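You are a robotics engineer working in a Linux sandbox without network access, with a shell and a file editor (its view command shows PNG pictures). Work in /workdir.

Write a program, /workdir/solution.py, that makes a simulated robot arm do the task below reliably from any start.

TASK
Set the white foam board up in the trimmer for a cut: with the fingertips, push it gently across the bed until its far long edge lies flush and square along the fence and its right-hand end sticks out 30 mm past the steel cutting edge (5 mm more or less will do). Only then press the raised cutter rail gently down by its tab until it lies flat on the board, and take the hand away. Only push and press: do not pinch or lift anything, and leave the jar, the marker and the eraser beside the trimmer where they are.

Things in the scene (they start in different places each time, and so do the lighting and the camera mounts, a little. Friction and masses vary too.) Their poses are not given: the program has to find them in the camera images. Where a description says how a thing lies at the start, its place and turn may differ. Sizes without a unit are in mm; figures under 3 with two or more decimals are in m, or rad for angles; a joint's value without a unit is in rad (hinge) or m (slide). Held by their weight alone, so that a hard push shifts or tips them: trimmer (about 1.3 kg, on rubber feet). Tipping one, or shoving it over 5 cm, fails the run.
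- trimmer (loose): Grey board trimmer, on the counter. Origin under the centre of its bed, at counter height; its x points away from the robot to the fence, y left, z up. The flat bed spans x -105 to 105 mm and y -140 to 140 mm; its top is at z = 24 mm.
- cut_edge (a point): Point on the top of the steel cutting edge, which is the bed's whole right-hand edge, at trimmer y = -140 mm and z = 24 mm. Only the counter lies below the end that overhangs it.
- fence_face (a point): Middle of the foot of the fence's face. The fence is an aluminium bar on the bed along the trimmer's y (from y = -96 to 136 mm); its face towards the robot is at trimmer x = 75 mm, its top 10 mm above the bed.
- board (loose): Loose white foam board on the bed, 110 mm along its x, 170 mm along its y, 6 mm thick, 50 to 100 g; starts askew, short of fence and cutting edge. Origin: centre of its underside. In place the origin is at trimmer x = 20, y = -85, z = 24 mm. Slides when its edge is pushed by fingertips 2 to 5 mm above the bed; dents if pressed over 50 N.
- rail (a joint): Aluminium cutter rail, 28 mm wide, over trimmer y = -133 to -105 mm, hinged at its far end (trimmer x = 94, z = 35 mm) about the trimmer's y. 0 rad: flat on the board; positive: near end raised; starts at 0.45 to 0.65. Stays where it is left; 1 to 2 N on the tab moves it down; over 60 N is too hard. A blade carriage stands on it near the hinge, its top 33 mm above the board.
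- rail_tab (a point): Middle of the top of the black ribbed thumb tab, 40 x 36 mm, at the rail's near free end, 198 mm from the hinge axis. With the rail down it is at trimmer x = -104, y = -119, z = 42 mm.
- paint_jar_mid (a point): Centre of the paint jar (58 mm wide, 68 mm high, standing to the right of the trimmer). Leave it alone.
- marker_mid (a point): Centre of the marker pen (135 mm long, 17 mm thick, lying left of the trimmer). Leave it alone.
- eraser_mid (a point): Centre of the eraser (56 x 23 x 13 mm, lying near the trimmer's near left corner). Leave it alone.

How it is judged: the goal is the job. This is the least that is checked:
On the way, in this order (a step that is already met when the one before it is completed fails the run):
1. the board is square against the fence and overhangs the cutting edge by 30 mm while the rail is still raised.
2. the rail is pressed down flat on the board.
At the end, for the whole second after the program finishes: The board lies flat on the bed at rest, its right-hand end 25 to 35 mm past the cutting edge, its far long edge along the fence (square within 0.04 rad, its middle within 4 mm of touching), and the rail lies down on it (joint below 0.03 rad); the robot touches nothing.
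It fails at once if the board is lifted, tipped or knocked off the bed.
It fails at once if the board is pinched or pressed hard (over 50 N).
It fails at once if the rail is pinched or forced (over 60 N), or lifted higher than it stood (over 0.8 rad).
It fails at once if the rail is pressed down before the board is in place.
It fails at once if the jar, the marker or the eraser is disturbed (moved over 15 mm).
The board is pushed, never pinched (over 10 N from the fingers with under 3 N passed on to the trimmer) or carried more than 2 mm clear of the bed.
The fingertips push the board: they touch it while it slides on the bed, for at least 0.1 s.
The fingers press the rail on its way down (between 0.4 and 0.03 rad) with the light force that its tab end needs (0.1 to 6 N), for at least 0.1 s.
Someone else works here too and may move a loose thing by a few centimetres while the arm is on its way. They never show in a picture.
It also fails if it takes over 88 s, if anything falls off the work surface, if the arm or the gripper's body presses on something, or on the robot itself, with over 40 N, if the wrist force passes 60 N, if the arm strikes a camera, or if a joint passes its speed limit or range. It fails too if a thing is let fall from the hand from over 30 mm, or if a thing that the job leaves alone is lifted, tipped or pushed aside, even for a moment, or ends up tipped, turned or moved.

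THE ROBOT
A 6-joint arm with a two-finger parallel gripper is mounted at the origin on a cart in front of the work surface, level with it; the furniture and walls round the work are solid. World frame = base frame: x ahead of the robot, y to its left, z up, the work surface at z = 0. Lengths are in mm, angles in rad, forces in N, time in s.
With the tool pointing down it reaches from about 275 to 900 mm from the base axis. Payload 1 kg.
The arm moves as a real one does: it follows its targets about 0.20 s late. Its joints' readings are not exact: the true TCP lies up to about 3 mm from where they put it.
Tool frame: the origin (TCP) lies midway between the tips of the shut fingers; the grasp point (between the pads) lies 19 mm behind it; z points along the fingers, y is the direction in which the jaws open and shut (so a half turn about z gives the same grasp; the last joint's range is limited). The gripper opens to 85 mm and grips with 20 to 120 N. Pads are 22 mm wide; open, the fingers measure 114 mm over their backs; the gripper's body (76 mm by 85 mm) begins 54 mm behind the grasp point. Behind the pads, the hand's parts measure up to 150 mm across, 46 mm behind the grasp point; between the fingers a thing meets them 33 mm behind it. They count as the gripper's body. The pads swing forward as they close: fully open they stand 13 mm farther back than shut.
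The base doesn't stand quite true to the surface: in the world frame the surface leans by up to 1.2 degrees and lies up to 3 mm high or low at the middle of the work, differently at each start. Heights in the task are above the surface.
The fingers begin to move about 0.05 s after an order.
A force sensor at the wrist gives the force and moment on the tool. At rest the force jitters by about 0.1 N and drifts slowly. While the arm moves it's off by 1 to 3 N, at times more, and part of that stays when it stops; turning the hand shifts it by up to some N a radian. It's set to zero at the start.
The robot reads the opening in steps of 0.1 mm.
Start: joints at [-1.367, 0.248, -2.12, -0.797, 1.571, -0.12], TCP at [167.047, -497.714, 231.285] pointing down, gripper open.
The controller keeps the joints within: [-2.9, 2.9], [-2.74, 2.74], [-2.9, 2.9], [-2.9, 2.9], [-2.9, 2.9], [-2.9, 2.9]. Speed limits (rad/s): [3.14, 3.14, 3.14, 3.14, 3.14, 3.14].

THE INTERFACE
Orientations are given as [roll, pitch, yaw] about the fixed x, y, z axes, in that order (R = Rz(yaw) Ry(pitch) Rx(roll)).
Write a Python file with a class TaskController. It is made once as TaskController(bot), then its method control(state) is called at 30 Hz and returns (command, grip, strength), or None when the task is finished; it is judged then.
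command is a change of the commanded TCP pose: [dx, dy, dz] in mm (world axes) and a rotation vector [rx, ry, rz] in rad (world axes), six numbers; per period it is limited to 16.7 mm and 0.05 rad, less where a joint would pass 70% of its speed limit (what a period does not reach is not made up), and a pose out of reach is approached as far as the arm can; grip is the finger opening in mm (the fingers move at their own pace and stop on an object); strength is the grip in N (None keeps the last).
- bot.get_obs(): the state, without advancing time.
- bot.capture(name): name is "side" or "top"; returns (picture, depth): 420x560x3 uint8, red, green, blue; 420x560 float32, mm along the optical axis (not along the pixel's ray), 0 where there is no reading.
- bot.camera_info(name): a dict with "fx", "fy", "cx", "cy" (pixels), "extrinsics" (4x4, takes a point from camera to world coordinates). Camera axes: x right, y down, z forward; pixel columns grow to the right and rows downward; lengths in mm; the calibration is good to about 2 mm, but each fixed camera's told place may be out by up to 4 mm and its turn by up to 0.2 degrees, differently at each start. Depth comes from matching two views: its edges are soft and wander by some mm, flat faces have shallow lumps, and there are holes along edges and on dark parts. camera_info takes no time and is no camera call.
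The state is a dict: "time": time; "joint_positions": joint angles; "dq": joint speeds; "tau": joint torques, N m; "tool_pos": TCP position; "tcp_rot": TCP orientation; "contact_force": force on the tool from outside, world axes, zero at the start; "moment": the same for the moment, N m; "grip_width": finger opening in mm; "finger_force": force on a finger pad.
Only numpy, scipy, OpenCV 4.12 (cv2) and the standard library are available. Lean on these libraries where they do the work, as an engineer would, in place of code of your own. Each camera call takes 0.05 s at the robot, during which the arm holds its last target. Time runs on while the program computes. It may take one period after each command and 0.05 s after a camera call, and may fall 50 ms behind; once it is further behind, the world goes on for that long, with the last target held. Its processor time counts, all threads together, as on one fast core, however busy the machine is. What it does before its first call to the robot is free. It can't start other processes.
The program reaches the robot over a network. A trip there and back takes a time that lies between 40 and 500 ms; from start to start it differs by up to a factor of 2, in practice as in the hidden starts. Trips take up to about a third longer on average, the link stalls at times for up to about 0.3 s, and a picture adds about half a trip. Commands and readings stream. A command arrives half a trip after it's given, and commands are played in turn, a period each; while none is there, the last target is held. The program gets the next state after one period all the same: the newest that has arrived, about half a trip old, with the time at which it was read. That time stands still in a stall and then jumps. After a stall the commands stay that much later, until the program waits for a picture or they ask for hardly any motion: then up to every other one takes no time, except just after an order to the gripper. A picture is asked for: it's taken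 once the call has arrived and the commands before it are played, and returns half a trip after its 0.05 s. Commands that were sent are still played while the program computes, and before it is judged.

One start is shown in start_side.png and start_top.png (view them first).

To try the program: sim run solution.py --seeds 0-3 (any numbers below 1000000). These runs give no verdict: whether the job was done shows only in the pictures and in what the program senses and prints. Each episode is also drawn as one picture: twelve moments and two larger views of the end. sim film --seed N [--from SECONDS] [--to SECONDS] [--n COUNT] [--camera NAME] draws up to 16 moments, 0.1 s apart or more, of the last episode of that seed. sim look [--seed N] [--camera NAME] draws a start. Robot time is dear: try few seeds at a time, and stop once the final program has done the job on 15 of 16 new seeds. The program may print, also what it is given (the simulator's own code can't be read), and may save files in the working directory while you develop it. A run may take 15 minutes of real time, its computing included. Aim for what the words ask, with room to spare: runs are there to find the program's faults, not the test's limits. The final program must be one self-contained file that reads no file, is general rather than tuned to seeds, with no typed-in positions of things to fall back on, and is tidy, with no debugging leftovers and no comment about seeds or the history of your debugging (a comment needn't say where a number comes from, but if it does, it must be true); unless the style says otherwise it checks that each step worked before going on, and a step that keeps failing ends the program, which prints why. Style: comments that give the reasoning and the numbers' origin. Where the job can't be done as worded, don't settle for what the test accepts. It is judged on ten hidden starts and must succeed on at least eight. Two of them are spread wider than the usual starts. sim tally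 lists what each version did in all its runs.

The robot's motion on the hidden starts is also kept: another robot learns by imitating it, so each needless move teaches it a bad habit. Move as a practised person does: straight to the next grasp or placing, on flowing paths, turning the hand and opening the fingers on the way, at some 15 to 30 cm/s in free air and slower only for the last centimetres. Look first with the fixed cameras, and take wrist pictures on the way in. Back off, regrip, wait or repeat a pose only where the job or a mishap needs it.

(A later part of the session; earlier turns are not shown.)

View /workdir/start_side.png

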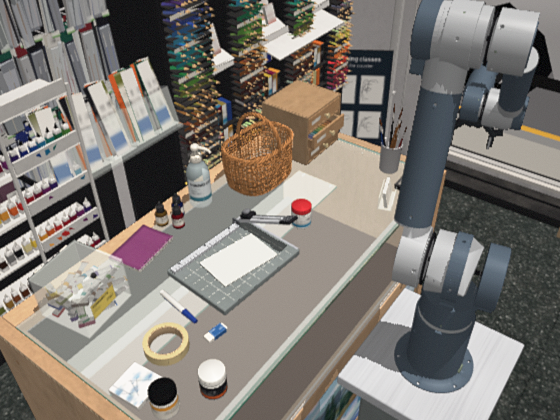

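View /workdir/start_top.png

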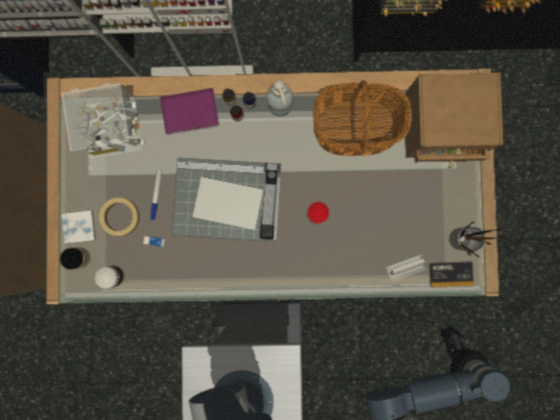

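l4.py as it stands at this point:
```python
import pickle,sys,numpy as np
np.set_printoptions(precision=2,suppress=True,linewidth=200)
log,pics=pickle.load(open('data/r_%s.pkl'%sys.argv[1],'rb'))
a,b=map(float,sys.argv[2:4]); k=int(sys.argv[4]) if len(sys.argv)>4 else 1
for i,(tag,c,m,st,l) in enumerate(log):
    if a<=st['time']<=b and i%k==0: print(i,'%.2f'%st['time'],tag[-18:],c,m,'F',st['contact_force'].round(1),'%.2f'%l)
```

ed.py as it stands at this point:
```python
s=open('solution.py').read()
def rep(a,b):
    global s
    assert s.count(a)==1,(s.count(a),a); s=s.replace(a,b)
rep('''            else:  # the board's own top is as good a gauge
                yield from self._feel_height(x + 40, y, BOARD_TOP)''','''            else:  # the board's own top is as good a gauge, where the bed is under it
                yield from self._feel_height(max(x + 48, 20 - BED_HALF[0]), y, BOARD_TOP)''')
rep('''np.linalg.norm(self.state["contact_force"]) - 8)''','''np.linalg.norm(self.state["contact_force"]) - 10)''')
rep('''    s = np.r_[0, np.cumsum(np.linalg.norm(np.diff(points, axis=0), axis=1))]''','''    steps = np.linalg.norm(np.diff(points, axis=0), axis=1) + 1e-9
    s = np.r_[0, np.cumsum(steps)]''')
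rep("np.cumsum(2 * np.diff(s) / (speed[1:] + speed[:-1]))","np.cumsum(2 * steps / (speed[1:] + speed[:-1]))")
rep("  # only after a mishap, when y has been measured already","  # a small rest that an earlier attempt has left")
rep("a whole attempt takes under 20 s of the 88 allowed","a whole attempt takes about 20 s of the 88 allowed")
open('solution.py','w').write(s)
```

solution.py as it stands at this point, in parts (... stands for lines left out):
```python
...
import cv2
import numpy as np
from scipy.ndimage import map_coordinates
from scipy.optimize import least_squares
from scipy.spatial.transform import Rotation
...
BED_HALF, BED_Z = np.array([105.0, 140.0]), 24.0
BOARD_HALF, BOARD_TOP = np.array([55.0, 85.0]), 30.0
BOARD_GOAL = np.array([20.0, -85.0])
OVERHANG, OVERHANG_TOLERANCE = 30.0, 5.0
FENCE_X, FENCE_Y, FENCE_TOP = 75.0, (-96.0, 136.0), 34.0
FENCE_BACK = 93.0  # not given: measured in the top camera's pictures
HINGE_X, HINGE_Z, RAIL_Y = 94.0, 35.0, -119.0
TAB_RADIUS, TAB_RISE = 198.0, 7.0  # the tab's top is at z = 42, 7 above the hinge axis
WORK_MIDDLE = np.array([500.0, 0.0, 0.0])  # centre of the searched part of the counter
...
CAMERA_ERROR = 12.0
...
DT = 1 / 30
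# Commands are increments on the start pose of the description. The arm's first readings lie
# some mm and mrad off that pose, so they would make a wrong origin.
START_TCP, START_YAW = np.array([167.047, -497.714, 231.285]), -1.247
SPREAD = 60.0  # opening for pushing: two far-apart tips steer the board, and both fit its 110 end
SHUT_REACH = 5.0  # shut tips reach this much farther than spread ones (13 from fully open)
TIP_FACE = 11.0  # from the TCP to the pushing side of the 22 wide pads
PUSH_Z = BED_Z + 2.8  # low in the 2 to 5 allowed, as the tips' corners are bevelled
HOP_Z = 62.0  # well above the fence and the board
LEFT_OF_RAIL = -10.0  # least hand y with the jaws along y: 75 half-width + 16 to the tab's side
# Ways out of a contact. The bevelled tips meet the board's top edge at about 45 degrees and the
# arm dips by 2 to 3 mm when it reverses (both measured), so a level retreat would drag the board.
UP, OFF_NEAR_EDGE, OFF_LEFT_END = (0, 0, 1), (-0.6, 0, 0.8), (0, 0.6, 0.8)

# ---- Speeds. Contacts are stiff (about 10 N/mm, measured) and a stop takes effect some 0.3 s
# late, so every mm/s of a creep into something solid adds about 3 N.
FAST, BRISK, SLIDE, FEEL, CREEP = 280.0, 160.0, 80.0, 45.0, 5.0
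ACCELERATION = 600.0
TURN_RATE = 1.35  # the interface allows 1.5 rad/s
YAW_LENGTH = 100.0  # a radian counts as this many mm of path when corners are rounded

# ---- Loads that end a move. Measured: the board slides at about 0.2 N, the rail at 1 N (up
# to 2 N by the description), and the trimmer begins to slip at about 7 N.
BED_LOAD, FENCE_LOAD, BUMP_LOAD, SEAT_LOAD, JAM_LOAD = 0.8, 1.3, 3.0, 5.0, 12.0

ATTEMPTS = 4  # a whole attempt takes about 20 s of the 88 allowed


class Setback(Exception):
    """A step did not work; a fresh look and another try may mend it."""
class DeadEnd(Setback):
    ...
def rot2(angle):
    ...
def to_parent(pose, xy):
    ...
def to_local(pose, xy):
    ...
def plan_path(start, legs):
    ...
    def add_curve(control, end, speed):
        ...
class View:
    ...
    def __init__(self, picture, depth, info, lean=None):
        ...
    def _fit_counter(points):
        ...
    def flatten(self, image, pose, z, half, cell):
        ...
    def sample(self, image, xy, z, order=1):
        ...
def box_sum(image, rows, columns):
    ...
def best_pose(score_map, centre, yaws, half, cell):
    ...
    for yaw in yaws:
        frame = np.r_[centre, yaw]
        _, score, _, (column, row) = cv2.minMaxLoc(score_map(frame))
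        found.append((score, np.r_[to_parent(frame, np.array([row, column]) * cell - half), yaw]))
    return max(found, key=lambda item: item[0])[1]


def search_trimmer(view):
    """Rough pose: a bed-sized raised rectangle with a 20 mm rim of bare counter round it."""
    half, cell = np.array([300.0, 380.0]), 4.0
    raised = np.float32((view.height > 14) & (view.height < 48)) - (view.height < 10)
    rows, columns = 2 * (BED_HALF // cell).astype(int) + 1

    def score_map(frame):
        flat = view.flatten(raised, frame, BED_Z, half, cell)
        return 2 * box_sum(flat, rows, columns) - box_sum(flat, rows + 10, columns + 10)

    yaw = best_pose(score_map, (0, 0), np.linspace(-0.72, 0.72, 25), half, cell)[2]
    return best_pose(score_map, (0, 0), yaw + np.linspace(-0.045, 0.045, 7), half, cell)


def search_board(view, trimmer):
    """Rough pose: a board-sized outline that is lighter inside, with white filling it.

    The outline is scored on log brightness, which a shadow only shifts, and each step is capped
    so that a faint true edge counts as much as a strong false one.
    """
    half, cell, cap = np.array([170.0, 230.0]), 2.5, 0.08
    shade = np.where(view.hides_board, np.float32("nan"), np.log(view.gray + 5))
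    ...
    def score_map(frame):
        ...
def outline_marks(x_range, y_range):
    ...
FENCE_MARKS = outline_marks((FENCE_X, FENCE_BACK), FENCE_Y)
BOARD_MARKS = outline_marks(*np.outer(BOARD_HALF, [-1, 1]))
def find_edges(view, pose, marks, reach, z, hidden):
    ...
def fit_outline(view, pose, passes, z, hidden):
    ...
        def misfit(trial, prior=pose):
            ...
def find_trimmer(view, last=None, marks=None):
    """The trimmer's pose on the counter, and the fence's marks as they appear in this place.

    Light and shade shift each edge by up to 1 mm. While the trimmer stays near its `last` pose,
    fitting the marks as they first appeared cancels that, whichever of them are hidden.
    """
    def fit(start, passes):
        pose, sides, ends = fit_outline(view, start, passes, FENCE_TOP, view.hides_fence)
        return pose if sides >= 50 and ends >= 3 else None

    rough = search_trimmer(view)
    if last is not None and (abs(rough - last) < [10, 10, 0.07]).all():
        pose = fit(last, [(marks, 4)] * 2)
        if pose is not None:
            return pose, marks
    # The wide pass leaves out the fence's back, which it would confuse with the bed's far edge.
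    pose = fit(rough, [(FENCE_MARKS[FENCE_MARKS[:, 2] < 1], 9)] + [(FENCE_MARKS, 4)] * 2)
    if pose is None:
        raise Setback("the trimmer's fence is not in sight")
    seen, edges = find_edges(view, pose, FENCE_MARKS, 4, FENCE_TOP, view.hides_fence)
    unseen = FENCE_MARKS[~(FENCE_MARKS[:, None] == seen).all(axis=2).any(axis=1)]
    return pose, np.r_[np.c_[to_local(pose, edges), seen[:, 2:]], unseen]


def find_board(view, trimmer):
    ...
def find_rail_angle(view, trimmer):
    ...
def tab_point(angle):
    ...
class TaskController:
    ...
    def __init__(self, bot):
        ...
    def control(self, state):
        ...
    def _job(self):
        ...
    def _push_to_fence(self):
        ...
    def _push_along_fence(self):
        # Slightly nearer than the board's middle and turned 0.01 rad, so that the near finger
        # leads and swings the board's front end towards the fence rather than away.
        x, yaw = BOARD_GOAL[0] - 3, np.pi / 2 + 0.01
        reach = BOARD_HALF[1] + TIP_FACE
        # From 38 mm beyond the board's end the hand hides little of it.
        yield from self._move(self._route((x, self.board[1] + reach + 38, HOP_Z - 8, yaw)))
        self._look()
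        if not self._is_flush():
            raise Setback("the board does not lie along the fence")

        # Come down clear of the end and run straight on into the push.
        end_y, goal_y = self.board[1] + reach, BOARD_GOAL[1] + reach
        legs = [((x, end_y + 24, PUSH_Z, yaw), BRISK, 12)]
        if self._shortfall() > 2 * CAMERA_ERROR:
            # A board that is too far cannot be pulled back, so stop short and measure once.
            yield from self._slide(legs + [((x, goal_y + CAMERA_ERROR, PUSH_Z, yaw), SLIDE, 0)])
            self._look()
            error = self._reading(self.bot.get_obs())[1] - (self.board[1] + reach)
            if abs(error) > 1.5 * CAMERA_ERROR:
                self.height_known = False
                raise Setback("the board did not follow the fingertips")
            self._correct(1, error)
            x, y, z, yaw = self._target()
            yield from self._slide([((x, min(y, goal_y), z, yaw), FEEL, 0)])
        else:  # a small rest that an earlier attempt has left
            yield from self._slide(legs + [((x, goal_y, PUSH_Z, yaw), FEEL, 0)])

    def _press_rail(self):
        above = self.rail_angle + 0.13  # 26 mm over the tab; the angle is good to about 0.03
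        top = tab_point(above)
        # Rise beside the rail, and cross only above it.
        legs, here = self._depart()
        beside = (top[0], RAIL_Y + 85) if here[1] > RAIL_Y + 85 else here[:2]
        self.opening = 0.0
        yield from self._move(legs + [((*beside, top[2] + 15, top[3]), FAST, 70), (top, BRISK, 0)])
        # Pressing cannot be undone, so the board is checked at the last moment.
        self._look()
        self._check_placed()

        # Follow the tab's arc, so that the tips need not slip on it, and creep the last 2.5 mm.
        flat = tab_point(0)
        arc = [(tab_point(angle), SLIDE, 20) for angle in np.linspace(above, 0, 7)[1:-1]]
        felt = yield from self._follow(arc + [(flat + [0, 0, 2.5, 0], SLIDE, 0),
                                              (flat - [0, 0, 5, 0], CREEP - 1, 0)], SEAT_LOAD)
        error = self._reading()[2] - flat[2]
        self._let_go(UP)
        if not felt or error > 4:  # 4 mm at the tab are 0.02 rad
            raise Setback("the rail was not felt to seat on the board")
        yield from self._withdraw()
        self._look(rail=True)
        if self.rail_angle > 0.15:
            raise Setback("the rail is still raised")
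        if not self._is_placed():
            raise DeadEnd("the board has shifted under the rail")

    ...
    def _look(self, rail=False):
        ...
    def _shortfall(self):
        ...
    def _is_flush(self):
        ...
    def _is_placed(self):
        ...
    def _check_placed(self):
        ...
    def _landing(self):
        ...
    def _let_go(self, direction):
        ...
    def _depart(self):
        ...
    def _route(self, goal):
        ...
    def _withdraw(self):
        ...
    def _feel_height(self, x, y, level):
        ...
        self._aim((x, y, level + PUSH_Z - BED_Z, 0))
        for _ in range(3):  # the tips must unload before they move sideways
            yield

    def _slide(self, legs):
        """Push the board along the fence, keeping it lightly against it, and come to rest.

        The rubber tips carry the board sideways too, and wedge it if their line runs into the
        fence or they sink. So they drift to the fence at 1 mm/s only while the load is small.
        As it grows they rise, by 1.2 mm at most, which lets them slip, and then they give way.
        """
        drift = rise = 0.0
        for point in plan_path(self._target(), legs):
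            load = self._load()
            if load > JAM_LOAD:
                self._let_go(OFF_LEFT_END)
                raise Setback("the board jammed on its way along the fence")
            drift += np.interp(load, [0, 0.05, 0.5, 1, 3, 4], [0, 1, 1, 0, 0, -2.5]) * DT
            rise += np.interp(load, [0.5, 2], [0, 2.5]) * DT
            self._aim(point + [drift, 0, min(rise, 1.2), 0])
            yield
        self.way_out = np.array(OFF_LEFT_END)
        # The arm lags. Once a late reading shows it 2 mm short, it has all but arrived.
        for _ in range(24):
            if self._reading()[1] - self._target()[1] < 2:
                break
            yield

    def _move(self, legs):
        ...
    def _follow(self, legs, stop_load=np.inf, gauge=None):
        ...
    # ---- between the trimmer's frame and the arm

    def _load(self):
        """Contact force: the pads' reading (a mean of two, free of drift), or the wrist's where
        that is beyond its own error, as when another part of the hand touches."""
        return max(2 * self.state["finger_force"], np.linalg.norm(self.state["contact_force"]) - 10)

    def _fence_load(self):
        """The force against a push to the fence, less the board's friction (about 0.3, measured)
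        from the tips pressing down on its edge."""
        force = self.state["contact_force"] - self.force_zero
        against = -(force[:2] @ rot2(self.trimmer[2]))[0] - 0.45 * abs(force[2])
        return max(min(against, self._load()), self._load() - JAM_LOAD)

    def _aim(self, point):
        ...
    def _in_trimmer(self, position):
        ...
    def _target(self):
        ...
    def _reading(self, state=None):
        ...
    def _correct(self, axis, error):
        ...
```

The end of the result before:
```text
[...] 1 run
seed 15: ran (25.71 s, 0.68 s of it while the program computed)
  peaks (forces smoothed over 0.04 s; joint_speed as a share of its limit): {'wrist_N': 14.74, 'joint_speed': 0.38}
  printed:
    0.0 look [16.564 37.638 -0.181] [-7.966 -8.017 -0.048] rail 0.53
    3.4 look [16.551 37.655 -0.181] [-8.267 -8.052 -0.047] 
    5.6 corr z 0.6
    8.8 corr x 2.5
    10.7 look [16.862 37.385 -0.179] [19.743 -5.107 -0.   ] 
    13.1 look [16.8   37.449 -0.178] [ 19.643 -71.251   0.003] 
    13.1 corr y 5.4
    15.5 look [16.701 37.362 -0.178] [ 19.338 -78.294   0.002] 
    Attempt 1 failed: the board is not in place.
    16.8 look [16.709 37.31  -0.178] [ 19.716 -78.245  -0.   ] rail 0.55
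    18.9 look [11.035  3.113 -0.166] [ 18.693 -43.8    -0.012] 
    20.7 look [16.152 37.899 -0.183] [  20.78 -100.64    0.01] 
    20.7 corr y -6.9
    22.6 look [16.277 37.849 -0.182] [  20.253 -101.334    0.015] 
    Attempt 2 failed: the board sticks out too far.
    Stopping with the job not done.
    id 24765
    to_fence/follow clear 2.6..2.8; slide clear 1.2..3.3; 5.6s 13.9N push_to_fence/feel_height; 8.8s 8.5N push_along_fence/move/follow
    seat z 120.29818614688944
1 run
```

```bash
cd /workdir; python3 l4.py 43290 11.2 14.2 3; cat > v9.py <<'E'
import pickle,sys,numpy as np,cv2
from solution import *
log,pics=pickle.load(open('data/r_24765.pkl','rb'))
p=[x for x in pics if x[0]=='top']
V=View(*p[0][1:]); T,M=find_trimmer(V); W=View(*p[6][1:],V.lean)
print(T,search_trimmer(W),fit_outline(W,T,[(M,4)]*2,34,W.hides_fence))
half=np.array([160.,230.])
a=W.flatten(p[6][1],T,30,half,.7)[::-1,::-1,::-1]; h=W.flatten(np.nan_to_num(W.height),T,30,half,.7)[::-1,::-1]
cv2.imwrite('pics/r.png',np.hstack([a,cv2.applyColorMap(np.clip((h+10)*4,0,255).astype('u1'),cv2.COLORMAP_TURBO)]))
E
python3 v9.py
```

View /workdir/pics/r.png

```text
306 11.29 _along_fence/slide [ 17.   139.75  27.37   1.58] [ 15.85 150.91  50.66] F [ 0.1 -0.2  0.4] 0.00
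309 11.38 _along_fence/slide [ 17.   131.08  26.8    1.58] [ 16.36 151.03  45.33] F [0.1 0.1 0.8] 0.00
312 11.49 _along_fence/slide [ 17.   123.08  26.8    1.58] [ 15.7 149.6  36.4] F [-0.4  0.6 -0.4] 0.00
315 11.57 _along_fence/slide [ 17.   115.08  26.8    1.58] [ 15.91 146.14  31.92] F [ 0.3  0.5 -0.1] 0.00
318 11.69 _along_fence/slide [ 17.   107.08  26.8    1.58] [ 16.66 138.79  28.31] F [ 0.1  0.4 -0.2] 0.00
321 11.78 _along_fence/slide [17.   99.08 26.8   1.58] [ 17.9  132.24  27.96] F [ 0.1  0.1 -0.1] 0.00
324 11.88 _along_fence/slide [17.   91.08 26.8   1.58] [ 19.03 124.5   28.1 ] F [ 0.5  1.  -0.4] 0.00
327 11.98 _along_fence/slide [17.04 83.08 26.82  1.58] [ 18.54 116.79  27.73] F [-0.2  0.9  0.7] 0.94
330 12.09 _along_fence/slide [17.04 75.08 26.94  1.58] [ 18.21 108.23  27.56] F [-0.4  1.1  1.6] 1.62
333 12.18 _along_fence/slide [17.04 67.08 27.17  1.58] [ 18.07 100.91  27.47] F [-0.1  1.   2. ] 2.19
336 12.28 _along_fence/slide [17.04 59.08 27.42  1.58] [17.97 92.98 27.4 ] F [0.1 1.5 3.4] 3.02
339 12.38 _along_fence/slide [16.91 51.08 27.67  1.58] [17.85 85.68 27.32] F [-0.2  1.9  3.9] 3.71
342 12.49 _along_fence/slide [16.67 43.08 27.92  1.58] [17.78 76.35 27.27] F [-0.2  1.7  4.3] 4.26
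345 12.57 _along_fence/slide [16.42 35.08 28.    1.58] [17.75 70.33 27.28] F [0.4 1.6 5. ] 4.45
348 12.69 _along_fence/slide [16.17 27.15 28.    1.58] [17.43 60.33 27.2 ] F [0.1 1.7 5.6] 4.78
351 12.79 _along_fence/slide [15.92 23.15 28.    1.58] [17.14 52.3  27.2 ] F [-0.1  2.5  5.7] 5.05
354 12.88 _along_fence/slide [15.84 23.   28.    1.58] [16.74 45.01 27.2 ] F [0.3 2.3 5.6] 5.29
357 12.99 _along_fence/slide [15.84 23.   28.    1.58] [15.99 36.6  27.11] F [-0.3  2.7  6.6] 5.75
360 13.09 _along_fence/slide [15.84 23.   28.    1.58] [15.31 29.71 27.08] F [-0.3  2.1  6.7] 6.16
363 13.19 _along_fence/slide [15.84 23.   28.    1.58] [14.92 25.89 27.05] F [-0.2  2.3  6.9] 6.31
366 13.62 _along_fence/slide [15.56 26.53 28.17  1.58] [14.65 28.13 27.05] F [-0.3  2.4  6.7] 6.21
369 13.73 _along_fence/slide [15.31 22.06 28.42  1.58] [14.65 28.09 27.08] F [-0.3  2.3  6.8] 6.21
372 13.82 _along_fence/slide [15.06 17.56 28.67  1.58] [14.64 28.13 27.07] F [-0.2  2.4  6.7] 6.23
375 13.92 _along_fence/slide [14.81 13.06 28.92  1.58] [14.54 27.54 27.08] F [0.  2.4 6.3] 5.91
378 14.02 _along_fence/slide [14.56 11.   29.17  1.58] [14.19 25.17 27.12] F [-0.1  2.4  6. ] 5.57
381 14.12 _along_fence/slide [14.56 11.   29.17  1.58] [13.81 21.66 27.12] F [0.1 2.1 5.2] 5.02
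[16.56435029 37.63754331 -0.18080966] [14.87283659 13.37156429 -0.195     ] (array([16.65810316, 37.25033911, -0.17583757]), np.float64(135.0), np.float64(8.0))
```

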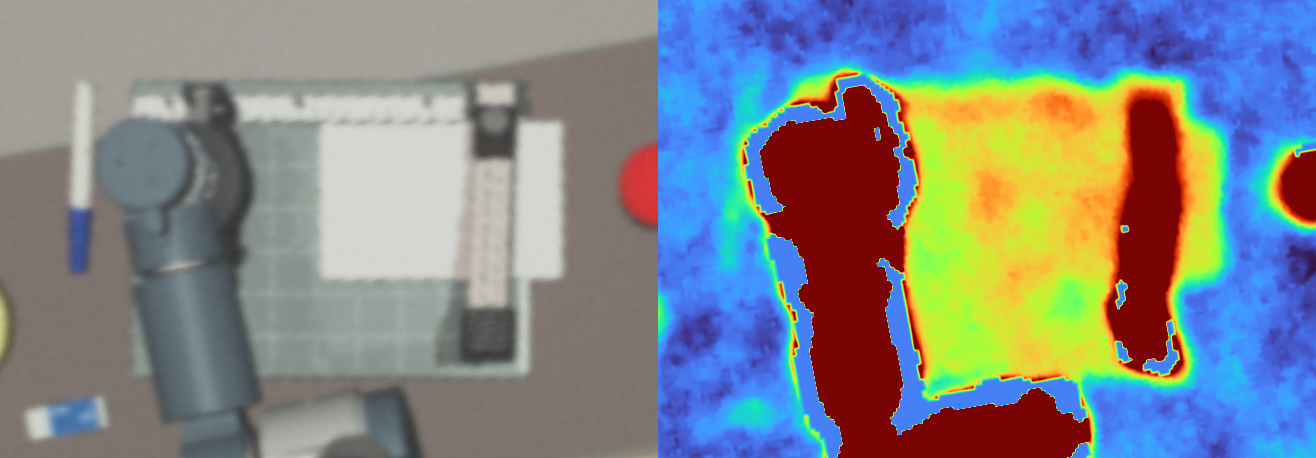

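```bash
cd /workdir; cat > l5.py <<'E'
import pickle,glob,numpy as np
rows=[]
for f in sorted(glob.glob('data/r_*')):
    log,pics=pickle.load(open(f,'rb')); z0=np.zeros(3); best=None
    for tag,c,m,st,l in log:
        if l<.4: z0+=.3*(st['contact_force']-z0)
        F=st['contact_force']-z0
        if l>3 and -56<m[0]<-38 and m[2]<29 and c[3]<.2 and (best is None or l>best[1]) and np.hypot(*F[:2])>1.5: best=(m[2]-24,l,np.hypot(*F[:2]),F[2])
    sl=np.array([(m[2]-24,l,m[0]) for tag,c,m,st,l in log if 'slide' in tag and l>.03])
    rows.append((*best,sl[:,0].min(),sl[:,0].max(),sl[0,0],sl[:,1].max(),sl[0,2],sl[:,2].max(),sl[-1,2]))
np.set_printoptions(precision=2,suppress=True,linewidth=200)
print('clear load Fh Fz | slide zmin zmax zfirst maxload xfirst xmax xlast'); print(np.array(sorted(rows)))
E
python3 l5.py
```

```text
clear load Fh Fz | slide zmin zmax zfirst maxload xfirst xmax xlast
[[ 2.01 10.24  9.9   8.75  0.99  3.48  3.48  0.88 17.88 18.08 18.08]
 [ 2.09  7.64  7.29  6.21  1.98  3.09  3.08  0.66 17.44 17.56 17.56]
 [ 2.09  7.48  7.12  6.05  1.05  3.16  3.16  0.49 17.46 18.22 18.22]
 [ 2.11  8.39  8.14  7.43  0.88  2.66  2.66  0.21 17.24 18.02 18.02]
 [ 2.11  7.1   6.96  5.77  0.88  3.31  3.31  0.68 17.71 18.24 18.24]
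 [ 2.11  6.74  6.66  5.2   0.99  2.59  2.09  1.5  16.95 17.94 17.94]
 [ 2.14  7.43  6.87  5.13  1.51  3.23  2.94  0.46 17.21 18.58 18.58]
 [ 2.14  6.32  6.02  4.32  2.2   3.16  3.16  1.07 17.87 17.87 17.69]
 [ 2.15  5.13  4.94  3.58  1.13  2.55  2.55  0.95 17.13 17.98 17.98]
 [ 2.2   6.66  6.31  5.15  2.46  3.14  2.97  0.27 17.17 18.32 18.3 ]
 [ 2.21  8.78  8.44  6.26  3.05  3.89  3.89  6.31 18.78 18.78 12.91]
 [ 2.38  8.54  8.22  7.23  1.19  3.33  3.17  0.59 17.35 17.92 17.92]
 [ 2.43  7.4   7.32  5.71  0.66  2.64  2.64  0.37 17.21 18.31 18.31]
 [ 2.43  6.49  6.15  4.5   1.09  3.79  3.48  5.35 17.84 17.94 17.2 ]
 [ 2.48  6.31  5.91  4.4   3.11  3.49  3.49  5.93 17.76 17.76 14.79]
 [ 2.74 20.29 11.98 16.48  2.67  3.2   2.68  2.48 17.11 18.08 17.53]]
```

```bash
cd /workdir; cat > ed.py <<'E'
s=open('solution.py').read()
def rep(a,b):
    global s
    assert s.count(a)==1,(s.count(a),a); s=s.replace(a,b)
a=s.index("def search_trimmer("); b=s.index("    yaw = best_pose(score_map, (0, 0), np.lins")
s=s[:a]+'''def search_trimmer(view):
    """Rough pose: a bed-sized raised rectangle with a 20 mm rim of bare counter round it.

    Bare counter inside the rectangle weighs heavily against it, while something raised in the
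    rim does not: that may be the overhanging board.
    """
    half, cell = np.array([300.0, 380.0]), 4.0
    bare = np.float32(view.height < 10)
    raised = np.float32((view.height > 14) & (view.height < 48))
    rows, columns = 2 * (BED_HALF // cell).astype(int) + 1
    layers = np.dstack([raised - 4 * bare, bare])

    def score_map(frame):
        inner, outer = cv2.split(view.flatten(layers, frame, BED_Z, half, cell))
        return box_sum(inner, rows, columns) + box_sum(outer, rows + 10, columns + 10)

'''+s[b:]
a=s.index("    def fit(start, passes):"); b=s.index("    seen, edges = find_edges(view, pose, FENCE_MARKS")
s=s[:a]+'''    def fit(start, passes):
        """The pose, and its support on the fence's ends, which alone give y (0 if too weak)."""
        pose, sides, ends = fit_outline(view, start, passes, FENCE_TOP, view.hides_fence)
        return pose, ends if sides >= 50 and ends >= 4 else 0

    # The wide pass leaves out the fence's back, which it would confuse with the bed's far edge.
    pose, support = fit(search_trimmer(view),
                        [(FENCE_MARKS[FENCE_MARKS[:, 2] < 1], 9)] + [(FENCE_MARKS, 4)] * 2)
    if last is not None:
        kept, kept_support = fit(last, [(marks, 4)] * 2)
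        if kept_support and (kept_support + 2 >= support or np.hypot(*(kept - pose)[:2]) < 4):
            return kept, marks
    if not support:
        raise Setback("the trimmer's fence is not in sight")
'''+s[b:]
rep("PUSH_Z = BED_Z + 2.8  # low in the 2 to 5 allowed, as the tips' corners are bevelled","PUSH_Z = BED_Z + 2.4  # low in the 2 to 5 given: from about 3 up, the tips' bevels do the pushing")
rep('''        The rubber tips carry the board sideways too, and wedge it if their line runs into the
        fence or they sink. So they drift to the fence at 1 mm/s only while the load is small.
        As it grows they rise, by 1.2 mm at most, which lets them slip, and then they give way.
''','''        The rubber tips carry the board sideways too. So while they touch it they drift towards
        the fence until it pushes back with 1 to 2 N, and give way if it pushes harder. If their
        bevels catch on the board's edge and press on it, they rise, by 1.2 mm at most.
''')
rep('''            drift += np.interp(load, [0, 0.05, 0.5, 1, 3, 4], [0, 1, 1, 0, 0, -2.5]) * DT
''','''            if load > 0.03:
                against = min(-self._force()[0], load)
                drift += np.interp(against, [0.7, 1.3, 2.5, 3.5], [1.2, 0, 0, -2]) * DT
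''')
rep('''    def _fence_load(self):''','''    def _force(self):
        """The wrist force since the pads were last free, along the trimmer's axes."""
        force = self.state["contact_force"] - self.force_zero
        return np.r_[force[:2] @ rot2(self.trimmer[2]), force[2]]

    def _fence_load(self):''')
rep('''        force = self.state["contact_force"] - self.force_zero
        against = -(force[:2] @ rot2(self.trimmer[2]))[0] - 0.45 * abs(force[2])
''','''        force = self._force()
        against = -force[0] - 0.45 * abs(force[2])
''')
rep("5.0, 12.0","5.0, 20.0")
rep("end_y + 24","end_y + 28")
open('solution.py','w').write(s)
E
python3 ed.py; cat > t3.py <<'E'
import pickle,glob,time,os,sys,numpy as np,solution as S
np.set_printoptions(precision=3,suppress=True,linewidth=200)
rng=np.random.default_rng(0)
for fn in sorted(glob.glob('data/r_*'),key=os.path.getmtime):
    log,pics=pickle.load(open(fn,'rb')); T=lean=T0=M=None; dev=[];co=[];mv=[];tt=[]
    for n,im,dep,info in pics:
        if n!='top': continue
        t=time.time();V=S.View(im,dep,info,lean); lean=V.lean
        T,M=S.find_trimmer(V,T,M); B=S.find_board(V,T); tt.append(time.time()-t)
        if T0 is None: T0=T
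        dev.append(T-T0); co.append(S.search_trimmer(V)-T0)
        for d in ([0,20],[0,-20],[0,37],[0,-37],[0,8],[20,10],[-8,0],[8,25],[-18,-30]):   # as if it had stood elsewhere before
            try: mv.append(np.abs(S.find_trimmer(V,np.r_[S.to_parent(T0,d),T0[2]],M)[0]-T0)[:2].max())
            except S.Setback: mv.append(-1)
    print(fn,'maxdev',np.abs(dev).max(0),'coarse',np.abs(co).max(0),'moved: worst %.1f bad %s lost %d'%(max(mv),[divmod(i,9) for i,x in enumerate(mv) if x>3],mv.count(-1)),'%.3f'%np.mean(tt))
E
OMP_NUM_THREADS=1 python3 t3.py
```

```text
data/r_25006.pkl maxdev [0.171 0.073 0.002] coarse [3.983 1.973 0.017] moved: worst 25.3 bad [(2, 8)] lost 0 0.069
data/r_33199.pkl maxdev [0.055 0.109 0.   ] coarse [0.819 5.037 0.029] moved: worst 31.4 bad [(2, 7), (2, 8)] lost 0 0.072
data/r_28284.pkl maxdev [0.156 0.308 0.002] coarse [0.636 2.083 0.015] moved: worst 31.6 bad [(2, 3), (2, 8)] lost 0 0.070
data/r_46960.pkl maxdev [0.101 0.14  0.001] coarse [1.636 3.796 0.03 ] moved: worst 0.4 bad [] lost 0 0.069
data/r_23799.pkl maxdev [0.294 0.372 0.003] coarse [1.068 4.403 0.023] moved: worst 30.8 bad [(2, 3)] lost 0 0.071
data/r_32634.pkl maxdev [0.229 0.138 0.002] coarse [1.042 3.017 0.027] moved: worst 0.4 bad [] lost 0 0.070
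data/r_34310.pkl maxdev [0.228 0.294 0.002] coarse [2.779 5.954 0.003] moved: worst 32.9 bad [(2, 3)] lost 0 0.067
data/r_35827.pkl maxdev [0.283 0.277 0.003] coarse [3.206 3.276 0.019] moved: worst 32.5 bad [(2, 8)] lost 0 0.069
data/r_27619.pkl maxdev [0.079 0.124 0.001] coarse [2.629 2.522 0.023] moved: worst 32.1 bad [(2, 3)] lost 0 0.069
data/r_34174.pkl maxdev [0.23  0.203 0.002] coarse [3.526 3.733 0.027] moved: worst 0.2 bad [] lost 0 0.070
data/r_36834.pkl maxdev [0.191 0.185 0.002] coarse [2.1   3.904 0.009] moved: worst 33.8 bad [(2, 3), (2, 8)] lost 0 0.070
data/r_26707.pkl maxdev [0.112 0.113 0.001] coarse [2.284 2.448 0.025] moved: worst 32.1 bad [(2, 3)] lost 0 0.068
data/r_32867.pkl maxdev [0.251 0.275 0.003] coarse [2.022 4.078 0.027] moved: worst 27.0 bad [(2, 7)] lost 0 0.072
data/r_25620.pkl maxdev [0.321 0.243 0.003] coarse [3.07  2.732 0.023] moved: worst 0.8 bad [] lost 0 0.072
data/r_43290.pkl maxdev [0.216 0.372 0.002] coarse [2.869 3.038 0.012] moved: worst 30.8 bad [(2, 3), (2, 8)] lost 0 0.070
data/r_24765.pkl maxdev [0.298 0.386 0.005] coarse [2.249 4.368 0.016] moved: worst 39.4 bad [(6, 2)] lost 0 0.071
```

```bash
cd /workdir; cat > ed.py <<'E'
s=open('solution.py').read()
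a=s.index("    def fit(start, passes):"); b=s.index("    seen, edges = find_edges(view, pose, FENCE_MARKS")
s=s[:a]+'''    def fit(start, passes):
        pose, sides, ends = fit_outline(view, start, passes, FENCE_TOP, view.hides_fence)
        return pose if sides >= 50 and ends >= 4 else None  # 100 mm of edge, most of one end

    rough = search_trimmer(view)  # good to about 6 mm and 0.03 rad
    if last is not None and (abs(rough - last) < [10, 10, 0.07]).all():
        pose = fit(last, [(marks, 4)] * 2)
        if pose is not None:
            return pose, marks
    # The wide pass leaves out the fence's back, which it would confuse with the bed's far edge.
    pose = fit(rough, [(FENCE_MARKS[FENCE_MARKS[:, 2] < 1], 9)] + [(FENCE_MARKS, 4)] * 2)
    if pose is None:
        raise Setback("the trimmer's fence is not in sight")
'''+s[b:]
open('solution.py','w').write(s)
E
python3 ed.py; OMP_NUM_THREADS=1 python3 t3.py | cut -c1-150
cat solution.py hooks.txt > dev.py; sim run dev.py --seeds 13-14 | grep -v drawn
cat solution.py hooks.txt > fd.py; cat >> fd.py <<E

_H=TaskController
class TaskController(_H):
    n=0
    def _look(s,rail=False):
        super()._look(rail); s.n+=1
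        if s.n==4: s.board=s.board+[0,-7,0]
E
sim run fd.py --seeds 15| grep -v drawn
```

```text
data/r_25006.pkl maxdev [0.171 0.073 0.002] coarse [3.983 1.973 0.017] moved: worst 0.5 bad [] lost 0 0.067
data/r_33199.pkl maxdev [0.055 0.109 0.   ] coarse [0.819 5.037 0.029] moved: worst 0.9 bad [] lost 0 0.064
data/r_28284.pkl maxdev [0.156 0.308 0.002] coarse [0.636 2.083 0.015] moved: worst 1.2 bad [] lost 0 0.064
data/r_46960.pkl maxdev [0.101 0.14  0.001] coarse [1.636 3.796 0.03 ] moved: worst 0.4 bad [] lost 0 0.065
data/r_23799.pkl maxdev [0.294 0.372 0.003] coarse [1.068 4.403 0.023] moved: worst 1.8 bad [] lost 0 0.066
data/r_32634.pkl maxdev [0.229 0.138 0.002] coarse [1.042 3.017 0.027] moved: worst 0.4 bad [] lost 0 0.066
data/r_34310.pkl maxdev [0.228 0.294 0.002] coarse [2.779 5.954 0.003] moved: worst 0.2 bad [] lost 0 0.067
data/r_35827.pkl maxdev [0.283 0.277 0.003] coarse [3.206 3.276 0.019] moved: worst 0.4 bad [] lost 0 0.066
data/r_27619.pkl maxdev [0.079 0.124 0.001] coarse [2.629 2.522 0.023] moved: worst 0.2 bad [] lost 0 0.067
data/r_34174.pkl maxdev [0.23  0.203 0.002] coarse [3.526 3.733 0.027] moved: worst 0.2 bad [] lost 0 0.067
data/r_36834.pkl maxdev [0.191 0.185 0.002] coarse [2.1   3.904 0.009] moved: worst 0.8 bad [] lost 0 0.065
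data/r_26707.pkl maxdev [0.112 0.113 0.001] coarse [2.284 2.448 0.025] moved: worst 0.9 bad [] lost 0 0.064
data/r_32867.pkl maxdev [0.251 0.275 0.003] coarse [2.022 4.078 0.027] moved: worst 0.6 bad [] lost 0 0.062
data/r_25620.pkl maxdev [0.321 0.243 0.003] coarse [3.07  2.732 0.023] moved: worst 0.8 bad [] lost 0 0.064
data/r_43290.pkl maxdev [0.216 0.372 0.002] coarse [2.869 3.038 0.012] moved: worst 0.7 bad [] lost 0 0.062
data/r_24765.pkl maxdev [0.298 0.386 0.005] coarse [2.249 4.368 0.016] moved: worst 0.9 bad [] lost 0 0.064
seed 13: ran (21.1 s, 0.47 s of it while the program computed)
  peaks (forces smoothed over 0.04 s; joint_speed as a share of its limit): {'wrist_N': 13.25, 'joint_speed': 0.45}
  printed:
    0.0 look [-33.475 -46.725  -0.097] [-16.87   30.15   -0.158] rail 0.62
    3.1 look [-33.465 -46.647  -0.097] [-16.985  30.118  -0.158] 
    4.9 corr z 2.2
    7.6 corr x -1.3
    9.4 look [-33.266 -46.556  -0.098] [19.502 39.094  0.002] 
    12.2 look [-33.331 -46.631  -0.096] [ 19.78  -72.587  -0.001] 
    12.2 corr y -0.1
    14.8 look [-33.382 -46.647  -0.097] [ 20.027 -85.      0.   ] 
    19.3 look [-33.342 -46.509  -0.096] [ 19.726 -85.167  -0.002] rail 0.01
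    Done: the rail is down and the board overhangs by 30.2 mm.
    id 25620
    to_fence/follow clear 2.2..2.4; slide clear 2.3..2.9; 4.9s 13.4N push_to_fence/feel_height; 7.5s 6.7N push_to_fence/follow; 18.0s 11.9N press_rail/follow
    seat z 0.4366897343549283
seed 14: ran (22.69 s, 0.47 s of it while the program computed)
  peaks (forces smoothed over 0.04 s; joint_speed as a share of its limit): {'wrist_N': 18.33, 'joint_speed': 0.36}
  printed:
    0.0 look [33.923 -5.568  0.147] [-9.411 17.677 -0.153] rail 0.54
    3.4 look [33.916 -5.48   0.147] [-9.391 17.565 -0.154] 
    5.5 corr z 0.2
    8.7 corr x 3.1
    10.5 look [33.951 -5.439  0.147] [19.69  27.018 -0.002] 
    13.3 look [33.972 -5.617  0.148] [ 19.731 -68.543   0.004] 
    13.3 corr y -4.0
    16.1 look [33.986 -5.537  0.148] [ 19.462 -84.966  -0.006] 
    20.6 look [33.905 -5.176  0.147] [ 19.752 -85.373  -0.002] rail 0.01
    Done: the rail is down and the board overhangs by 30.4 mm.
    id 43290
    to_fence/follow clear 2.1..2.4; slide clear 1.9..3.0; 5.5s 17.7N push_to_fence/feel_height; 8.6s 8.0N push_to_fence/follow; 19.3s 14.9N press_rail/follow
    seat z -0.12706726200740803
2 run
seed 15: ran (39.26 s, 1.06 s of it while the program computed)
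  peaks (forces smoothed over 0.04 s; joint_speed as a share of its limit): {'wrist_N': 14.8, 'joint_speed': 0.38}
  printed:
    0.0 look [16.564 37.638 -0.181] [-7.966 -8.017 -0.048] rail 0.53
    3.4 look [16.551 37.655 -0.181] [-8.267 -8.052 -0.047] 
    5.6 corr z 0.6
    8.8 corr x 2.5
    10.7 look [16.861 37.385 -0.179] [19.752 -5.124 -0.001] 
    13.1 look [16.786 37.448 -0.178] [ 19.662 -71.186   0.   ] 
    13.1 corr y 5.3
    15.6 look [16.707 37.423 -0.179] [ 19.352 -78.537  -0.002] 
    Attempt 1 failed: the board is not in place.
    16.9 look [16.698 37.446 -0.179] [ 19.765 -78.541  -0.002] rail 0.53
    19.0 look [16.703 37.482 -0.179] [ 19.783 -78.579  -0.003] 
    22.3 look [16.73  37.451 -0.179] [ 19.344 -78.549  -0.002] 
    Attempt 2 failed: the board is not in place.
    23.8 look [16.706 37.468 -0.179] [ 19.778 -78.541  -0.003] rail 0.53
    26.0 look [16.68  37.403 -0.177] [ 19.676 -78.532  -0.004] 
    29.4 look [16.696 37.366 -0.179] [ 19.364 -78.495  -0.001] 
    Attempt 3 failed: the board is not in place.
    30.7 look [16.705 37.501 -0.179] [ 19.751 -78.602  -0.003] rail 0.53
    32.9 look [16.65  37.304 -0.177] [ 19.726 -78.438  -0.004] 
    36.2 look [16.713 37.456 -0.179] [ 19.501 -78.572  -0.003] 
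    Attempt 4 failed: the board is not in place.
    Stopping with the job not done.
    id 24765
    to_fence/follow clear 2.2..2.4; slide clear 0.8..2.5; 5.6s 14.0N push_to_fence/feel_height; 8.8s 8.9N push_along_fence/move/follow
    seat z 119.78613502392872
1 run
```

```bash
cd /workdir; cat > ed.py <<'E'
s=open('solution.py').read()
def rep(a,b):
    global s
    assert s.count(a)==1,(s.count(a),a); s=s.replace(a,b)
a=s.index("        # Come down clear of the end and run straight"); b=s.index("    def _press_rail")
s=s[:a]+'''        # Come down clear of the end and run straight on into the push. A board that is too far
        # cannot be pulled back, so stop short, with the tips on it, and measure once.
        end_y, goal_y = self.board[1] + reach, BOARD_GOAL[1] + reach
        legs = [((x, end_y + 28, PUSH_Z, yaw), BRISK, 12)]
        if self._shortfall() > 2 * CAMERA_ERROR:
            yield from self._slide(legs + [((x, goal_y + CAMERA_ERROR, PUSH_Z, yaw), SLIDE, 0)])
        else:  # an earlier attempt has left only a little to do: just feel for the end
            yield from self._follow(legs + [((x, end_y + CAMERA_ERROR, PUSH_Z, yaw), SLIDE, 0),
                                            ((x, end_y - CAMERA_ERROR, PUSH_Z, yaw), CREEP, 0)],
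                                    BOARD_LOAD)
            self.way_out = np.array(OFF_LEFT_END)
        self._look()
        error = self._reading(self.bot.get_obs())[1] - (self.board[1] + reach)
        if abs(error) > 1.5 * CAMERA_ERROR:
            self.height_known = False
            raise Setback("the board did not follow the fingertips")
        self._correct(1, error)
        x, y, z, yaw = self._target()
        yield from self._slide([((x, min(y, goal_y), z, yaw), FEEL, 0)])

'''+s[b:]
rep("BED_LOAD, FENCE_LOAD, BUMP_LOAD, SEAT_LOAD, JAM_LOAD = 0.8,","BOARD_LOAD, BED_LOAD, FENCE_LOAD, BUMP_LOAD, SEAT_LOAD, JAM_LOAD = 0.04, 0.8,")
rep("if load > 0.03:","if load > BOARD_LOAD:")
rep("the board slides at about 0.2 N, the rail at 1 N (up\n# to 2 N by the description), and the trimmer begins to slip at about 7 N.","the board slides at 0.1 to 0.2 N, the rail at 1 N (up\n# to 2 N by the description), and the trimmer slips at about 7 N.")
open('solution.py','w').write(s)
E
python3 ed.py
cat solution.py hooks.txt > fd.py; cat >> fd.py <<E

_H=TaskController
class TaskController(_H):
    n=0
    def _look(s,rail=False):
        super()._look(rail); s.n+=1
        if s.n==4: s.board=s.board+[0,-7,0]
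        if s.n==9: s.trimmer=s.trimmer+[0,0,0]; s.miss=True
    def _check_placed(s):
        super()._check_placed()
        if not getattr(s,'missed',0): s.missed=1; s.offset=s.offset+[0,0,25]; s.undo=1
    def _withdraw(s):
        if getattr(s,'undo',0): s.undo=0; s.offset=s.offset-[0,0,25]
        yield from super()._withdraw()
E
sim run fd.py --seeds 15| grep -v drawn; sed -n '/^class TaskController/,$p' solution.py
```

```text
seed 15: ran (38.33 s, 0.92 s of it while the program computed)
  peaks (forces smoothed over 0.04 s; joint_speed as a share of its limit): {'wrist_N': 14.8, 'joint_speed': 0.38}
  printed:
    0.0 look [16.564 37.638 -0.181] [-7.966 -8.017 -0.048] rail 0.53
    3.4 look [16.551 37.655 -0.181] [-8.267 -8.052 -0.047] 
    5.6 corr z 0.6
    8.8 corr x 2.5
    10.7 look [16.861 37.385 -0.179] [19.752 -5.124 -0.001] 
    13.1 look [16.786 37.448 -0.178] [ 19.662 -71.186   0.   ] 
    13.1 corr y 5.3
    15.6 look [16.707 37.423 -0.179] [ 19.352 -78.537  -0.002] 
    Attempt 1 failed: the board is not in place.
    16.9 look [16.698 37.446 -0.179] [ 19.765 -78.541  -0.002] rail 0.53
    19.0 look [16.703 37.482 -0.179] [ 19.783 -78.579  -0.003] 
    24.2 look [16.786 37.353 -0.178] [ 19.684 -79.314  -0.003] 
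    24.2 corr y -7.2
    26.7 look [16.694 37.471 -0.179] [ 19.482 -85.822  -0.003] 
    Attempt 2 failed: the rail was not felt to seat on the board.
    31.7 look [16.739 37.56  -0.179] [ 19.793 -85.871  -0.004] rail 0.11
    32.9 look [16.727 37.667 -0.179] [ 19.806 -85.98   -0.004] 
    36.2 look [16.721 37.622 -0.179] [ 19.794 -85.936  -0.005] rail 0.00
    Done: the rail is down and the board overhangs by 30.9 mm.
    id 24765
    to_fence/follow clear 2.2..2.4; slide clear 0.8..2.5; 5.6s 14.0N push_to_fence/feel_height; 8.8s 8.9N push_along_fence/move/follow; 35.0s 13.0N press_rail/follow
    seat z -3.978467638705027
1 run
class TaskController:
    """The job is a generator that yields once per period, after it has set the hand's target."""

    def __init__(self, bot):
        self.bot = bot
        self.state, self.stalled = bot.get_obs(), False
        self.position = self.sent_position = START_TCP
        self.turn = self.sent_turn = Rotation.from_euler("xyz", [np.pi, 0, START_YAW])
        self.opening = self.sent_opening = SPREAD
        self.force_zero = np.zeros(3)
        self.lean = self.trimmer = self.fence_marks = self.board = self.rail_angle = None
        # Where the arm reads itself minus where the camera has it, in the counter frame.
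        self.offset = np.array([0, 0, -SHUT_REACH])
        self.height_known = self.bed_doubtful = False
        self.way_out = None
        self.job = self._job()

    def control(self, state):
        self.state, self.stalled = state, state["time"] == self.state["time"]
        if self._load() < 0.4:  # the wrist sensor drifts, so it is zeroed while the pads are free
            self.force_zero += 0.3 * (state["contact_force"] - self.force_zero)
        try:
            next(self.job)
        except StopIteration:
            return None
        command = np.r_[self.position - self.sent_position,
                        (self.turn * self.sent_turn.inv()).as_rotvec()]
        self.sent_position, self.sent_turn = self.position, self.turn
        # The tips swing forward as they close, so they only move when well above the bed.
        if self.trimmer is not None and self._reading()[2] > HOP_Z:
            self.sent_opening = self.opening
        return command, self.sent_opening, 20.0

    # ---- the job

    def _job(self):
        for attempt in range(1, ATTEMPTS + 1):
            try:
                self._look(rail=True)
                if not (self.height_known and self._is_flush()):
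                    yield from self._push_to_fence()
                if self._shortfall() > 3:
                    yield from self._push_along_fence()
                yield from self._press_rail()
                print(f"Done: the rail is down and the board overhangs by "
                      f"{OVERHANG - self._shortfall():.1f} mm.")
                return
            except Setback as why:
                print(f"Attempt {attempt} failed: {why}.")
                if self.rail_angle is not None:  # else nothing was found and the arm has not moved
                    yield from self._withdraw()
                if isinstance(why, DeadEnd):
                    break
        print("Stopping with the job not done.")

    def _push_to_fence(self):
        # Look again from just above the landing place, since things may have been moved. Up to
        # then the hand keeps 20 mm more from the rail, which may have been moved too.
        x, y, _ = self._landing()
        yield from self._move(self._route((x, max(y, LEFT_OF_RAIL + 20), HOP_Z - 8, 0)))
        self._look()
        x, y, bed_in_reach = self._landing()
        legs = [((x, y, PUSH_Z + 18, 0), BRISK, 12), ((x, y, PUSH_Z, 0), SLIDE, 3)]
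        if not self.height_known:
            if bed_in_reach and not self.bed_doubtful:
                yield from self._feel_height(x, y, BED_Z)
                legs = []
            else:  # the board's own top is as good a gauge, where the bed is under it
                yield from self._feel_height(max(x + 48, 20 - BED_HALF[0]), y, BOARD_TOP)
                legs = [((x, y, BOARD_TOP + 10, 0), BRISK, 6), legs[1]]

        # Slide briskly to just short of the fence, then creep until it is felt.
        flush_x = FENCE_X - 2 * BOARD_HALF[0] - TIP_FACE
        felt = yield from self._follow(legs + [((flush_x - 7, y, PUSH_Z, 0), FEEL, 0),
                                               ((flush_x + 14, y, PUSH_Z, 0), CREEP + 1, 0)],
                                       FENCE_LOAD, self._fence_load)
        error = self._reading()[0] - flush_x
        self._let_go(OFF_NEAR_EDGE)
        if not felt or error < -14:
            # The likely cause is a false height, which lets the tips pass over the board.
            self.height_known, self.bed_doubtful = False, True
            raise Setback("the board was not felt to meet the fence")
        self._correct(0, error)

    def _push_along_fence(self):
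        # Slightly nearer than the board's middle and turned 0.01 rad, so that the near finger
        # leads and swings the board's front end towards the fence rather than away.
        x, yaw = BOARD_GOAL[0] - 3, np.pi / 2 + 0.01
        reach = BOARD_HALF[1] + TIP_FACE
        # From 38 mm beyond the board's end the hand hides little of it.
        yield from self._move(self._route((x, self.board[1] + reach + 38, HOP_Z - 8, yaw)))
        self._look()
        if not self._is_flush():
            raise Setback("the board does not lie along the fence")

        # Come down clear of the end and run straight on into the push. A board that is too far
        # cannot be pulled back, so stop short, with the tips on it, and measure once.
        end_y, goal_y = self.board[1] + reach, BOARD_GOAL[1] + reach
        legs = [((x, end_y + 28, PUSH_Z, yaw), BRISK, 12)]
        if self._shortfall() > 2 * CAMERA_ERROR:
            yield from self._slide(legs + [((x, goal_y + CAMERA_ERROR, PUSH_Z, yaw), SLIDE, 0)])
        else:  # an earlier attempt has left only a little to do: just feel for the end
            yield from self._follow(legs + [((x, end_y + CAMERA_ERROR, PUSH_Z, yaw), SLIDE, 0),
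                                            ((x, end_y - CAMERA_ERROR, PUSH_Z, yaw), CREEP, 0)],
                                    BOARD_LOAD)
            self.way_out = np.array(OFF_LEFT_END)
        self._look()
        error = self._reading(self.bot.get_obs())[1] - (self.board[1] + reach)
        if abs(error) > 1.5 * CAMERA_ERROR:
            self.height_known = False
            raise Setback("the board did not follow the fingertips")
        self._correct(1, error)
        x, y, z, yaw = self._target()
        yield from self._slide([((x, min(y, goal_y), z, yaw), FEEL, 0)])

    def _press_rail(self):
        above = self.rail_angle + 0.13  # 26 mm over the tab; the angle is good to about 0.03
        top = tab_point(above)
        # Rise beside the rail, and cross only above it.
        legs, here = self._depart()
        beside = (top[0], RAIL_Y + 85) if here[1] > RAIL_Y + 85 else here[:2]
        self.opening = 0.0
        yield from self._move(legs + [((*beside, top[2] + 15, top[3]), FAST, 70), (top, BRISK, 0)])
        # Pressing cannot be undone, so the board is checked at the last moment.
        self._look()
        self._check_placed()

        # Follow the tab's arc, so that the tips need not slip on it, and creep the last 2.5 mm.
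        flat = tab_point(0)
        arc = [(tab_point(angle), SLIDE, 20) for angle in np.linspace(above, 0, 7)[1:-1]]
        felt = yield from self._follow(arc + [(flat + [0, 0, 2.5, 0], SLIDE, 0),
                                              (flat - [0, 0, 5, 0], CREEP - 1, 0)], SEAT_LOAD)
        error = self._reading()[2] - flat[2]
        self._let_go(UP)
        if not felt or error > 4:  # 4 mm at the tab are 0.02 rad
            raise Setback("the rail was not felt to seat on the board")
        yield from self._withdraw()
        self._look(rail=True)
        if self.rail_angle > 0.15:
            raise Setback("the rail is still raised")
        if not self._is_placed():
            raise DeadEnd("the board has shifted under the rail")

    # ---- what the camera says

    def _look(self, rail=False):
        view = View(*self.bot.capture("top"), self.bot.camera_info("top"), self.lean)
        self.lean = view.lean
        self.trimmer, self.fence_marks = find_trimmer(view, self.trimmer, self.fence_marks)
        self.board = find_board(view, self.trimmer)
        if rail:
            self.rail_angle = find_rail_angle(view, self.trimmer)

    def _shortfall(self):
        return self.board[1] - BOARD_GOAL[1]

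    def _is_flush(self):
        """Within about two thirds of the 4 mm and 0.04 rad allowed; the rest is for the camera."""
        return BOARD_GOAL[0] - self.board[0] < 2.7 and abs(self.board[2]) < 0.027

    def _is_placed(self):
        return self._is_flush() and -OVERHANG_TOLERANCE < self._shortfall() < 3.5

    def _check_placed(self):
        if self._shortfall() <= -OVERHANG_TOLERANCE:
            raise DeadEnd("the board sticks out too far")
        if not self._is_placed():
            raise Setback("the board is not in place")

    def _landing(self):
        """Hand x and y behind the board's near edge, and whether there is bed under the tips."""
        x, y, yaw = self.board
        hand_y = max(y - BOARD_HALF[0] * np.sin(yaw), LEFT_OF_RAIL)
        backs = hand_y + np.array([-1, 1]) * (SPREAD / 2 + 10)
        edge = min(x - BOARD_HALF[0] / np.cos(yaw) - (backs - y) * np.tan(yaw))
        # The tips keep the camera's worst error from the board, or down to 9 mm where they need
        # that to have as much bed under them.
        strip = edge + BED_HALF[0]
        bed_in_reach = strip >= 18
        gap = min(CAMERA_ERROR, strip / 2) if bed_in_reach else CAMERA_ERROR
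        return edge - gap - TIP_FACE, hand_y, bed_in_reach

    # ---- moves

    def _let_go(self, direction):
        """Take back the travel sent beyond a contact, and note the way out of it."""
        direction, target = np.asarray(direction, float), self._target()
        beyond = (self._reading() - target[:3]) * direction > 0
        target[:3] = np.where(beyond, self._reading(), target[:3])
        self._aim(target)
        self.way_out = direction

    def _depart(self):
        """The first legs of a move, and where they end: 10 mm straight out of the last contact.

        Tips that turn while they still press on the board's edge would lever it over the fence.
        """
        here, way_out, self.way_out = self._target(), self.way_out, None
        if way_out is None:
            return [], here
        here[:3] += 10 * way_out
        return [(here, SLIDE, 4)], here

    def _route(self, goal):
        """Legs through free air to a point on the left of the rail."""
        legs, here = self._depart()
        self.opening = SPREAD
        if here[1] < LEFT_OF_RAIL - 15:  # cross above the tab, whose near end is 12 mm higher
            over = tab_point(self.rail_angle)[2] + 45
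            if here[2] < over - 25:
                legs.append(((here[0], here[1], over, here[3]), FAST, 20))
            legs.append(((goal[0] - 10, max(goal[1] - 15, 0), over, goal[3]), FAST, 100))
        elif here[2] < HOP_Z - 15:
            legs.append(((here[0], here[1], HOP_Z + 6, here[3]), BRISK, 90))
        return legs + [(goal, FAST, 0)]

    def _withdraw(self):
        """Up, then back towards the robot, out of the camera's way."""
        legs, (x, y, z, yaw) = self._depart()
        z = max(z + 30, 125)
        yield from self._follow(legs + [((x, y, z, yaw), FAST, 45),
                                        ((-160, y, z + 20, yaw), FAST, 0)])

    def _feel_height(self, x, y, level):
        """Touch down lightly on a surface of known height, and rise to pushing height above it."""
        # The counter and the arm's reading may each be 3 mm out.
        felt = yield from self._follow([((x, y, level + 16, 0), BRISK, 8),
                                        ((x, y, level + 7.5, 0), SLIDE, 0),
                                        ((x, y, level - 10, 0), CREEP + 2, 0)], BED_LOAD)
        error = self._reading()[2] - level
        if not felt or error > 9:
            self.bed_doubtful = True
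            self._let_go(UP)
            raise Setback("the fingertips did not meet the expected surface")
        self._correct(2, error)
        self.height_known = True
        self._aim((x, y, level + PUSH_Z - BED_Z, 0))
        for _ in range(3):  # the tips must unload before they move sideways
            yield

    def _slide(self, legs):
        """Push the board along the fence, keeping it lightly against it, and come to rest.

        The rubber tips carry the board sideways too. So while they touch it they drift towards
        the fence until it pushes back with 1 to 2 N, and give way if it pushes harder. If their
        bevels catch on the board's edge and press on it, they rise, by 1.2 mm at most.
        """
        drift = rise = 0.0
        for point in plan_path(self._target(), legs):
            load = self._load()
            if load > JAM_LOAD:
                self._let_go(OFF_LEFT_END)
                raise Setback("the board jammed on its way along the fence")
            if load > BOARD_LOAD:
                against = min(-self._force()[0], load)
                drift += np.interp(against, [0.7, 1.3, 2.5, 3.5], [1.2, 0, 0, -2]) * DT
            rise += np.interp(load, [0.5, 2], [0, 2.5]) * DT
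            self._aim(point + [drift, 0, min(rise, 1.2), 0])
            yield
        self.way_out = np.array(OFF_LEFT_END)
        # The arm lags. Once a late reading shows it 2 mm short, it has all but arrived.
        for _ in range(24):
            if self._reading()[1] - self._target()[1] < 2:
                break
            yield

    def _move(self, legs):
        """Follow legs on which nothing should be touched."""
        if (yield from self._follow(legs, BUMP_LOAD)):
            back = self._reading() - self._target()[:3]
            self._let_go(back / (np.linalg.norm(back) + 1e-9))
            raise Setback("the hand met something unexpected")

    def _follow(self, legs, stop_load=np.inf, gauge=None):
        """Follow legs; return True as soon as the load, or another gauge, rises past stop_load."""
        gauge = gauge or self._load
        armed, last = False, self._target()
        for point in plan_path(last, legs):
            # Creeping on while the link stalls would pile up travel that cannot be recalled.
            creeping = np.linalg.norm(point - last) < 2 * CREEP * DT
            while creeping and self.stalled:
                yield
            # Readings are late, so the last contact must be seen to end before a new one counts.
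            armed = armed or self._load() < stop_load / 4
            if armed and gauge() > stop_load:
                return True
            self._aim(point)
            last = point
            yield
        return False

    # ---- between the trimmer's frame and the arm

    def _load(self):
        """Contact force: the pads' reading (a mean of two, free of drift), or the wrist's where
        that is beyond its own error, as when another part of the hand touches."""
        return max(2 * self.state["finger_force"], np.linalg.norm(self.state["contact_force"]) - 10)

    def _force(self):
        """The wrist force since the pads were last free, along the trimmer's axes."""
        force = self.state["contact_force"] - self.force_zero
        return np.r_[force[:2] @ rot2(self.trimmer[2]), force[2]]

    def _fence_load(self):
        """The force against a push to the fence, less the board's friction (about 0.3, measured)
        from the tips pressing down on its edge."""
        force = self._force()
        against = -force[0] - 0.45 * abs(force[2])
        return max(min(against, self._load()), self._load() - JAM_LOAD)

    def _aim(self, point):
        on_counter = np.r_[to_parent(self.trimmer, point[:2]), point[2]]
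        self.position = WORK_MIDDLE + self.lean.apply(on_counter + self.offset)
        self.turn = self.lean * Rotation.from_euler("xyz", [np.pi, 0, self.trimmer[2] + point[3]])

    def _in_trimmer(self, position):
        on_counter = self.lean.apply(position - WORK_MIDDLE, inverse=True) - self.offset
        return np.r_[to_local(self.trimmer, on_counter[:2]), on_counter[2]]

    def _target(self):
        """The hand point that is commanded now."""
        yaw = (self.lean.inv() * self.turn).as_euler("xyz")[2] - self.trimmer[2]
        return np.r_[self._in_trimmer(self.position), yaw]

    def _reading(self, state=None):
        """Where the arm reads its fingertips to be."""
        return self._in_trimmer(np.asarray((state or self.state)["tool_pos"]))

    def _correct(self, axis, error):
        """Learn that the arm reads `error` too much along one of the trimmer's axes."""
        self.offset += Rotation.from_euler("z", self.trimmer[2]).apply(error * np.eye(3)[axis])
```

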